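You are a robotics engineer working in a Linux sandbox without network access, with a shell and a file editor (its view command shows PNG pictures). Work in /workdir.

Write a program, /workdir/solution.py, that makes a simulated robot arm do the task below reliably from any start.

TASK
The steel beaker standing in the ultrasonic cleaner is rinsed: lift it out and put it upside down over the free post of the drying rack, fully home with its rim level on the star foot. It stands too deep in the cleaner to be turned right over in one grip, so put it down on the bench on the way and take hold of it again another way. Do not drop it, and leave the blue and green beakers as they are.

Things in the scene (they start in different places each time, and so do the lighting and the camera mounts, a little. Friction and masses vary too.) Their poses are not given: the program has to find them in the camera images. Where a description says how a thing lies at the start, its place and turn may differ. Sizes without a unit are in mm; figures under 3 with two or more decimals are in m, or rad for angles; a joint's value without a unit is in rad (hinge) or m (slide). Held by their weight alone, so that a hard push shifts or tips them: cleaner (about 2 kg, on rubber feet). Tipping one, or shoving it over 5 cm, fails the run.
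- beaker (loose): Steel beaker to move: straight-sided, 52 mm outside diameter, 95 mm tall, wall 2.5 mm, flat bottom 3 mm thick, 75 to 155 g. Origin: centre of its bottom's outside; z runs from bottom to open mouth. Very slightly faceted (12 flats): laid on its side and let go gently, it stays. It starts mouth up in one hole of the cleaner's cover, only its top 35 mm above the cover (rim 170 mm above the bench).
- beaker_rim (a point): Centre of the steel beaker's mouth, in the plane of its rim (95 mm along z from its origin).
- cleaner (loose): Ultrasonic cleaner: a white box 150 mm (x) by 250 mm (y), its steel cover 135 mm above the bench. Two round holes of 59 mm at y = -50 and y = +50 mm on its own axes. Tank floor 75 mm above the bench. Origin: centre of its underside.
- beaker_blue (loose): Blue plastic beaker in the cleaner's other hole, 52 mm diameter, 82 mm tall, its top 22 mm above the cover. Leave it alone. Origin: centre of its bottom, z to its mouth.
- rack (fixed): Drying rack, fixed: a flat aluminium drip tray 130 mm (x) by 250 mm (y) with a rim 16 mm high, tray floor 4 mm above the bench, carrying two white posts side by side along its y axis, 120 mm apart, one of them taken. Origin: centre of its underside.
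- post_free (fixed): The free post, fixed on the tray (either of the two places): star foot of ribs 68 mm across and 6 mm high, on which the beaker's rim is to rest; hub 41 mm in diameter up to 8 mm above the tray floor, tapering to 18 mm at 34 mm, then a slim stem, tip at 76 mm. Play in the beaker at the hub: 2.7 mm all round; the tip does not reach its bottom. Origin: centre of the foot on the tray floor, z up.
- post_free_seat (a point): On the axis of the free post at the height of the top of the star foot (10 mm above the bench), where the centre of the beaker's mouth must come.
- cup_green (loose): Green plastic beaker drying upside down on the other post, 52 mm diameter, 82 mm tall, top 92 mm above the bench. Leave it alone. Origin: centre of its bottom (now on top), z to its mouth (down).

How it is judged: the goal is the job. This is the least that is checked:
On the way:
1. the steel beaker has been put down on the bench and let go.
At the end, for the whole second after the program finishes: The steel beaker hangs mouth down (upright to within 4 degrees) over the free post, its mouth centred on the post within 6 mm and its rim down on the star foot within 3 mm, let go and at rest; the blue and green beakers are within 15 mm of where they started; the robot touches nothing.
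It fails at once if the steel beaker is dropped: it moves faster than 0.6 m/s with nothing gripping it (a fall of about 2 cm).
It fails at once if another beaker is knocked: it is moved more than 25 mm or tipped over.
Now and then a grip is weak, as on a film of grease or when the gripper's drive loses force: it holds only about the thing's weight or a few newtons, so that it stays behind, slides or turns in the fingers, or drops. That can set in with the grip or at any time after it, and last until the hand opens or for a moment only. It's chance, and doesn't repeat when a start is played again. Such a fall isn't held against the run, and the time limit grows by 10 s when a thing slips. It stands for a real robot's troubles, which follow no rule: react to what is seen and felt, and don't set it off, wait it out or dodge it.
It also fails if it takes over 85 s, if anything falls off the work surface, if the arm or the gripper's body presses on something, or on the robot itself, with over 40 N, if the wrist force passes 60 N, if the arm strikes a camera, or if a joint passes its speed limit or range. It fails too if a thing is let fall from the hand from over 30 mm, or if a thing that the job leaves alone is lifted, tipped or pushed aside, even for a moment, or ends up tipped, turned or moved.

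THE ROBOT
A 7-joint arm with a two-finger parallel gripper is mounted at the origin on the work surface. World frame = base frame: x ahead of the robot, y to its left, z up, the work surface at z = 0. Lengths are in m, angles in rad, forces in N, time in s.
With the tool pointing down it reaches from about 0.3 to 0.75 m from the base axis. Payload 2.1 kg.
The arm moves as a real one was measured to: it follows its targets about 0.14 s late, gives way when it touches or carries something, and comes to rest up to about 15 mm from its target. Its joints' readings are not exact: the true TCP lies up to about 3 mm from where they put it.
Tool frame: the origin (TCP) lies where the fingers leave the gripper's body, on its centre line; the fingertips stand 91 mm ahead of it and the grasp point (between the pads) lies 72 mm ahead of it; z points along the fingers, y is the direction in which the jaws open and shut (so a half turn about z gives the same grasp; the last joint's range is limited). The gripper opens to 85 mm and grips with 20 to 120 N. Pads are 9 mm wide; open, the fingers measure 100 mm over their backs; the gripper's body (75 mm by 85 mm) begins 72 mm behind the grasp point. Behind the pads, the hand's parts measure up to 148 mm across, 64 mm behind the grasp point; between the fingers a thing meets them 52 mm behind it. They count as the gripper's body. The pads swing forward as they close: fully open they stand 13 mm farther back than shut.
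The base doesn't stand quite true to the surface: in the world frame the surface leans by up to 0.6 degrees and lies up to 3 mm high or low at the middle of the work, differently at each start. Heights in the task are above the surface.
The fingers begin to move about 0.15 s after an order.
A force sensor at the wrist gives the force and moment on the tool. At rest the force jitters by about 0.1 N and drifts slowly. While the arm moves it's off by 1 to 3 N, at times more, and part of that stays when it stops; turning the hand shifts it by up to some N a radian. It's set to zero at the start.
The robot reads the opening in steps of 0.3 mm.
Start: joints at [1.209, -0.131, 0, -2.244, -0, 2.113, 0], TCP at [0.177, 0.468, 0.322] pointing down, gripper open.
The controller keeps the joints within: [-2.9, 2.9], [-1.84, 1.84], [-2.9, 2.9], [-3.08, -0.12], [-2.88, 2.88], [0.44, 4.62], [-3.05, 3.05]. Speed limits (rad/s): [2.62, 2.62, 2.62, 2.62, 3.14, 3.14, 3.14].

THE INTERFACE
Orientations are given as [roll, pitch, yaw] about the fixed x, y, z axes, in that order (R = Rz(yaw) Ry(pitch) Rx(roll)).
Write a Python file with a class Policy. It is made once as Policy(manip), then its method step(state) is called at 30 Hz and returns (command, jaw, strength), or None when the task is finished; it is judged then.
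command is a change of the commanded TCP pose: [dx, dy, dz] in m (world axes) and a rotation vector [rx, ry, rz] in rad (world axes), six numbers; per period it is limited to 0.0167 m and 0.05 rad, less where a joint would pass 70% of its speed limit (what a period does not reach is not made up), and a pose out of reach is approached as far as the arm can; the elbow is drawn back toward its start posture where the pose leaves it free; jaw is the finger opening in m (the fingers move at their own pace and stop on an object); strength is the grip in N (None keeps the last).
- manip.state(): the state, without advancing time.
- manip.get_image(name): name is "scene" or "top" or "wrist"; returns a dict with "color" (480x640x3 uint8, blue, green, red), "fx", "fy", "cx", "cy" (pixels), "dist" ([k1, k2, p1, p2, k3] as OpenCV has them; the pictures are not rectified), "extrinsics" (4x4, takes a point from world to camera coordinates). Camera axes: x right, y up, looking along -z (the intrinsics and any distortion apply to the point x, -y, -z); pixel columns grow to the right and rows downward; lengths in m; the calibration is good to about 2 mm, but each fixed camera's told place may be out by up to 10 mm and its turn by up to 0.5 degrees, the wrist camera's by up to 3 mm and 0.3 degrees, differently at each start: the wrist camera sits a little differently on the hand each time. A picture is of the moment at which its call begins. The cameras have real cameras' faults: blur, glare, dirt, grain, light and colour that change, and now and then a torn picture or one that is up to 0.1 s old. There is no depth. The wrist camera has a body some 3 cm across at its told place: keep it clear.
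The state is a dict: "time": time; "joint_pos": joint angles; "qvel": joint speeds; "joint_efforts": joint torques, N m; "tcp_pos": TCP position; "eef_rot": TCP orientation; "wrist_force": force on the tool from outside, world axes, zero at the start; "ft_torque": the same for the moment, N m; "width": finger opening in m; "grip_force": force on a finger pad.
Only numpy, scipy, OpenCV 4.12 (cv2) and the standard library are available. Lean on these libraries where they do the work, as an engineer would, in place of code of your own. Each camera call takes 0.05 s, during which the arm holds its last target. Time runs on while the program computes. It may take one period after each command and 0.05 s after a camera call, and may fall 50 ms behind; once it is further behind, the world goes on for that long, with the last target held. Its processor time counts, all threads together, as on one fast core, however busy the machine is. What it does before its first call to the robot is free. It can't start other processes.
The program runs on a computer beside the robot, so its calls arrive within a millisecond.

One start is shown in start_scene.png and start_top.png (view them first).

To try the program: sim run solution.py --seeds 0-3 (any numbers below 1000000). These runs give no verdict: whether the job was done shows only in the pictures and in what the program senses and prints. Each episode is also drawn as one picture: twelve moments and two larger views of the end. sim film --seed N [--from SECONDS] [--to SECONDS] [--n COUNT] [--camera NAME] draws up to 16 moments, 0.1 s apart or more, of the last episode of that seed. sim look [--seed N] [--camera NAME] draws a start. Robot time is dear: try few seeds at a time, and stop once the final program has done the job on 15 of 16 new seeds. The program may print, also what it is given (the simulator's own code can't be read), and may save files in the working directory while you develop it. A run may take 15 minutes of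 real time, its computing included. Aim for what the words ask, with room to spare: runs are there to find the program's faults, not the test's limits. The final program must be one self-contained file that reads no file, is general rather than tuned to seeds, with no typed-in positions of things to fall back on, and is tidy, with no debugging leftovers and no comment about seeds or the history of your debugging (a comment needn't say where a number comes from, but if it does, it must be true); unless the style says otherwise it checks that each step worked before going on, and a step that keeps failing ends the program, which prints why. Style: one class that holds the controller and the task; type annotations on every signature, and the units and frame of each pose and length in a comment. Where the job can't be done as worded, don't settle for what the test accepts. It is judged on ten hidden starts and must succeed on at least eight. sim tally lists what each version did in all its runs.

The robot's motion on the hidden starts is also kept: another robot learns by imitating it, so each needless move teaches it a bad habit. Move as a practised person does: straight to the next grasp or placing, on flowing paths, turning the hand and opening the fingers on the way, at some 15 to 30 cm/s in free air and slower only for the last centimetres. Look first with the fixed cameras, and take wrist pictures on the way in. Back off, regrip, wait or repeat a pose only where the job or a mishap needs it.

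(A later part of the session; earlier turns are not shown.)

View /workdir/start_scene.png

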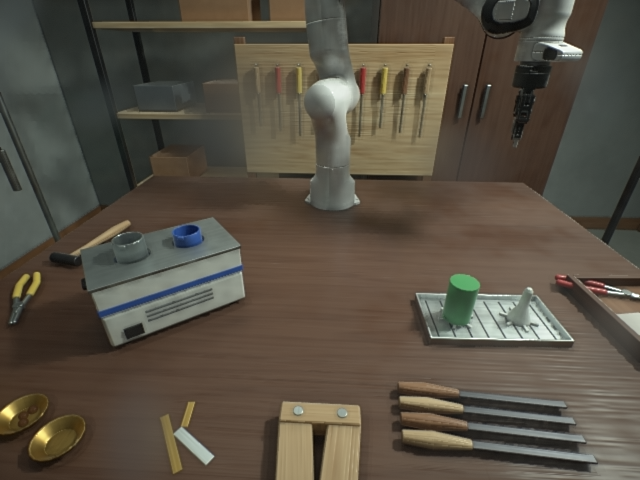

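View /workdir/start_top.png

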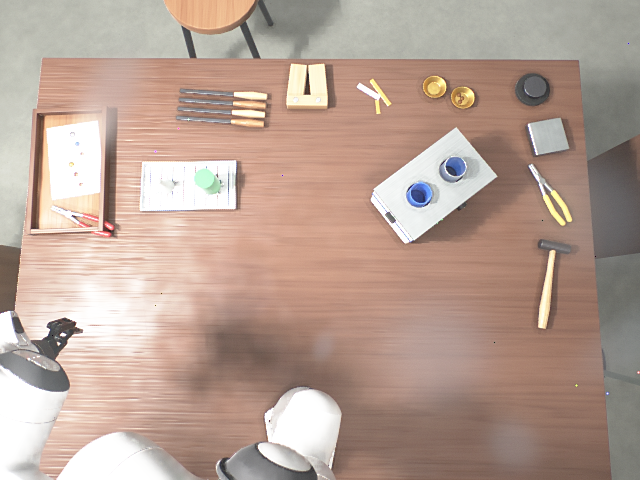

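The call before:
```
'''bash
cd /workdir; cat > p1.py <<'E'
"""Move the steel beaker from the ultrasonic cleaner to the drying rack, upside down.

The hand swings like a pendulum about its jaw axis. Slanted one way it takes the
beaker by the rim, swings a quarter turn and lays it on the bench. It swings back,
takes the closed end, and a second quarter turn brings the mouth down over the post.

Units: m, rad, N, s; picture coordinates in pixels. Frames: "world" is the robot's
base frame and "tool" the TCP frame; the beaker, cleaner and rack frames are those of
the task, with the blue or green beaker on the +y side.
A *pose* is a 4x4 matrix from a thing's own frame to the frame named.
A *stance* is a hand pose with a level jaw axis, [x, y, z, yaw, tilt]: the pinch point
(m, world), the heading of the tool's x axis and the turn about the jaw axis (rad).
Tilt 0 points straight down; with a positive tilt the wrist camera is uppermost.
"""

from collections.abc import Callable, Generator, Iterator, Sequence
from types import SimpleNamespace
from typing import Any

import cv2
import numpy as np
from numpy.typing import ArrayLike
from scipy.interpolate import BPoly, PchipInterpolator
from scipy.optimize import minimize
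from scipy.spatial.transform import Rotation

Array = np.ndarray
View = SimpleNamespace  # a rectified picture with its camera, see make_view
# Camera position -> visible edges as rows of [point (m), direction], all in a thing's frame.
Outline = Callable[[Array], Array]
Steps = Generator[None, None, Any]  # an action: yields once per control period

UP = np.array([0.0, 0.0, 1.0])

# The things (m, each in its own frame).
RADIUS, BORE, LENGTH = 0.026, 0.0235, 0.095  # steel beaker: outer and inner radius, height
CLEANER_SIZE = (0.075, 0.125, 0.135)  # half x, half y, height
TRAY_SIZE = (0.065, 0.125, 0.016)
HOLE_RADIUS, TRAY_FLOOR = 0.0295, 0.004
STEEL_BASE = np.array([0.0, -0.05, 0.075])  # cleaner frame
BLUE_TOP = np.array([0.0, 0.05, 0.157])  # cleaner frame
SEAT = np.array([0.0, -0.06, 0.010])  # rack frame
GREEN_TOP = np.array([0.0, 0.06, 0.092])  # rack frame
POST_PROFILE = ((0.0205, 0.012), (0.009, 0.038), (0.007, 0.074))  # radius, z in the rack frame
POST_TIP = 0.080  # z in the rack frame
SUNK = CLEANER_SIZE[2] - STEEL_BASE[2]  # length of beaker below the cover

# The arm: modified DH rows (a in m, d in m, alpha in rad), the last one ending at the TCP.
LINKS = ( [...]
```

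View /workdir/a.png

View /workdir/b.png

```text
seed 2: ran (19.54 s, 0.33 s of it while the program computed)
  peaks (forces smoothed over 0.04 s; joint_speed as a share of its limit): {'wrist_N': 7.93, 'joint_speed': 0.66}
  printed:
    [ 0.38   -0.04    0.026   1.1451] [ 0.5481 -0.3034  0.075 ]
    route 0 0 0.01885455888261669
    TAG 8efa871f
    sunk 3.08 0.247 [0.4368 0.6494 0.3315 0.3989] [ 0.5348 -0.3047  0.0761] [ 0.5357 -0.3066  0.0759]
    sunk 3.29 0.198 [0.4506 0.6408 0.3428 0.359 ] [ 0.5353 -0.3058  0.0758] [ 0.5359 -0.3068  0.0756]
    sunk 3.51 0.142 [0.3784 0.6582 0.3309 0.3428] [ 0.5355 -0.3063  0.0752] [ 0.5357 -0.3065  0.0753]
    sunk 3.73 0.090 [0.2875 0.6511 0.2836 0.3063] [ 0.536  -0.3056  0.0751] [ 0.5365 -0.3072  0.0731]
    sunk 3.94 0.056 [0.2421 0.629  0.2645 0.2724] [ 0.5363 -0.3048  0.0747] [ 0.5372 -0.3051  0.0738]
    sunk 4.16 0.039 [0.1662 0.6171 0.2763 0.4006] [ 0.5363 -0.3053  0.0746] [ 0.5357 -0.3043  0.074 ]
    sunk 4.38 0.024 [0.1608 0.6189 0.2653 0.4206] [ 0.5361 -0.306   0.074 ] [ 0.5356 -0.3049  0.0734]
    closed 5.375 0.048215999999999995 75.6018622689271 [ 0.0574 -0.0023  0.1312] [-0.708   0.0024 -0.7062]
    route 0.04 0.09 0.000723143233102793
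    hold 5.42 0.31 [ 55.5967  -0.1735 132.0738] -134.6454062004788
    hold 5.84 0.26 [ 55.467   -0.677  131.8609] -134.70045070576526
    hold 6.26 0.35 [ 55.135   -0.3134 131.9132] -134.72438144052703
    hold 6.67 0.33 [ 55.2761  -0.329  131.7888] -134.68395160902642
    hold 7.09 0.34 [ 55.2023  -0.3374 131.875 ] -134.71758856495046
    hold 7.51 0.37 [ 55.1247  -0.0799 131.8972] -134.66187594255888
    hold 7.92 0.34 [ 54.7225  -0.4877 132.0792] -134.62356170338953
    hold 8.34 0.34 [ 55.0677  -0.2948 132.1035] -134.5862819688838
    hold 8.76 0.37 [ 55.0995  -0.2724 132.0355] -134.5584260905176
    touch 0.007462849869078342
    route 0 0 0.003228953981775133
    lying 9.68 0.465 [0.0894 0.261 ] [-0.0029 -0.0032 -0.0003  0.002   0.    ]
    lying 9.99 0.440 [0.0963 0.2846] [ 0.0003 -0.0037  0.      0.0015  0.    ]
    lying 10.31 0.371 [0.1371 0.314 ] [-0.0005  0.0001 -0.0004 -0.0078  0.    ]
    lying 10.62 0.293 [0.1834 0.4337] [ 0.0029  0.0053 -0.0056  0.0066  0.    ]
    lying 10.94 0.237 [0.238  0.5201] [ 0.0035  0.0056 -0.0052 -0.0033  0.    ]
    lying 11.26 0.178 [0.2027 0.5005] [ 0.0008  0.0072 -0.0026 -0.0021  0.    ]
    lying 11.57 0.097 [0.1749 0.4497] [ 0.0078  0.0058 -0.     -0.0004  0.    ]
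    lying 11.89 0.029 [0.1569 0.4121] [-0.0038  0.014   0.0001 -0.0071  0.    ]
    closed 12.8583 0.047922 75.66014000708492 [ 0.0152 -0.001   0.0596] [-0.7035 -0.0033  0.7107]
    route 0 0 0.002
    hold 12.91 0.39 [18.7415 -5.1478 62.1493] -42.096953186418276
    hold 13.32 0.38 [19.0564 -4.4524 59.1099] -42.824724860071534
    hold 13.74 0.59 [18.9555 -0.9601 62.3469] -41.9119357144355
    hold 14.16 0.69 [18.6255 -0.9033 63.6333] -41.751234986057945
    hold 14.57 0.68 [18.6488 -0.9635 63.3298] -41.65655723077335
    hold 14.82 0.72 [18.8108 -0.8195 63.1053] -41.47383068465613
       post 14.82 0.198 [0.074  0.2406] [-0.0048 -0.0214 -0.0001]
    hold 15.04 0.72 [19.3071 -0.8548 62.3094] -42.048185204816505
       post 15.04 0.157 [0.1523 0.551 ] [-0.0087 -0.0038  0.0026]
    hold 15.26 0.64 [19.0003 -1.0192 61.7618] -41.80665855524852
       post 15.26 0.107 [0.1375 0.3377] [-0.0081 -0.0034  0.0002]
    hold 15.47 0.56 [18.3324 -0.8107 62.8209] -40.83371246318095
       post 15.47 0.089 [0.2934 0.55  ] [-0.0083 -0.0028  0.    ]
    hold 15.69 0.57 [18.9747 -1.1916 61.1179] -41.57945311978239
       post 15.69 0.070 [0.2725 0.5479] [-0.0084 -0.0031 -0.0001]
    hold 15.91 0.53 [18.2369 -1.0856 61.4768] -40.77313660202061
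       post 15.91 0.053 [0.2426 0.5306] [-0.0083 -0.0031 -0.0002]
    hold 16.12 0.30 [15.757  -0.9179 64.9154] -43.01974617953591
       post 16.12 0.036 [0.2104 0.547 ] [-0.0086 -0.0036  0.0002]
    touch 0.0060900909757539015
    route 0 0 0.0010651873671357545
seed 2 drawn, picture: /workdir/pics/film_24_2.png
1 run
```

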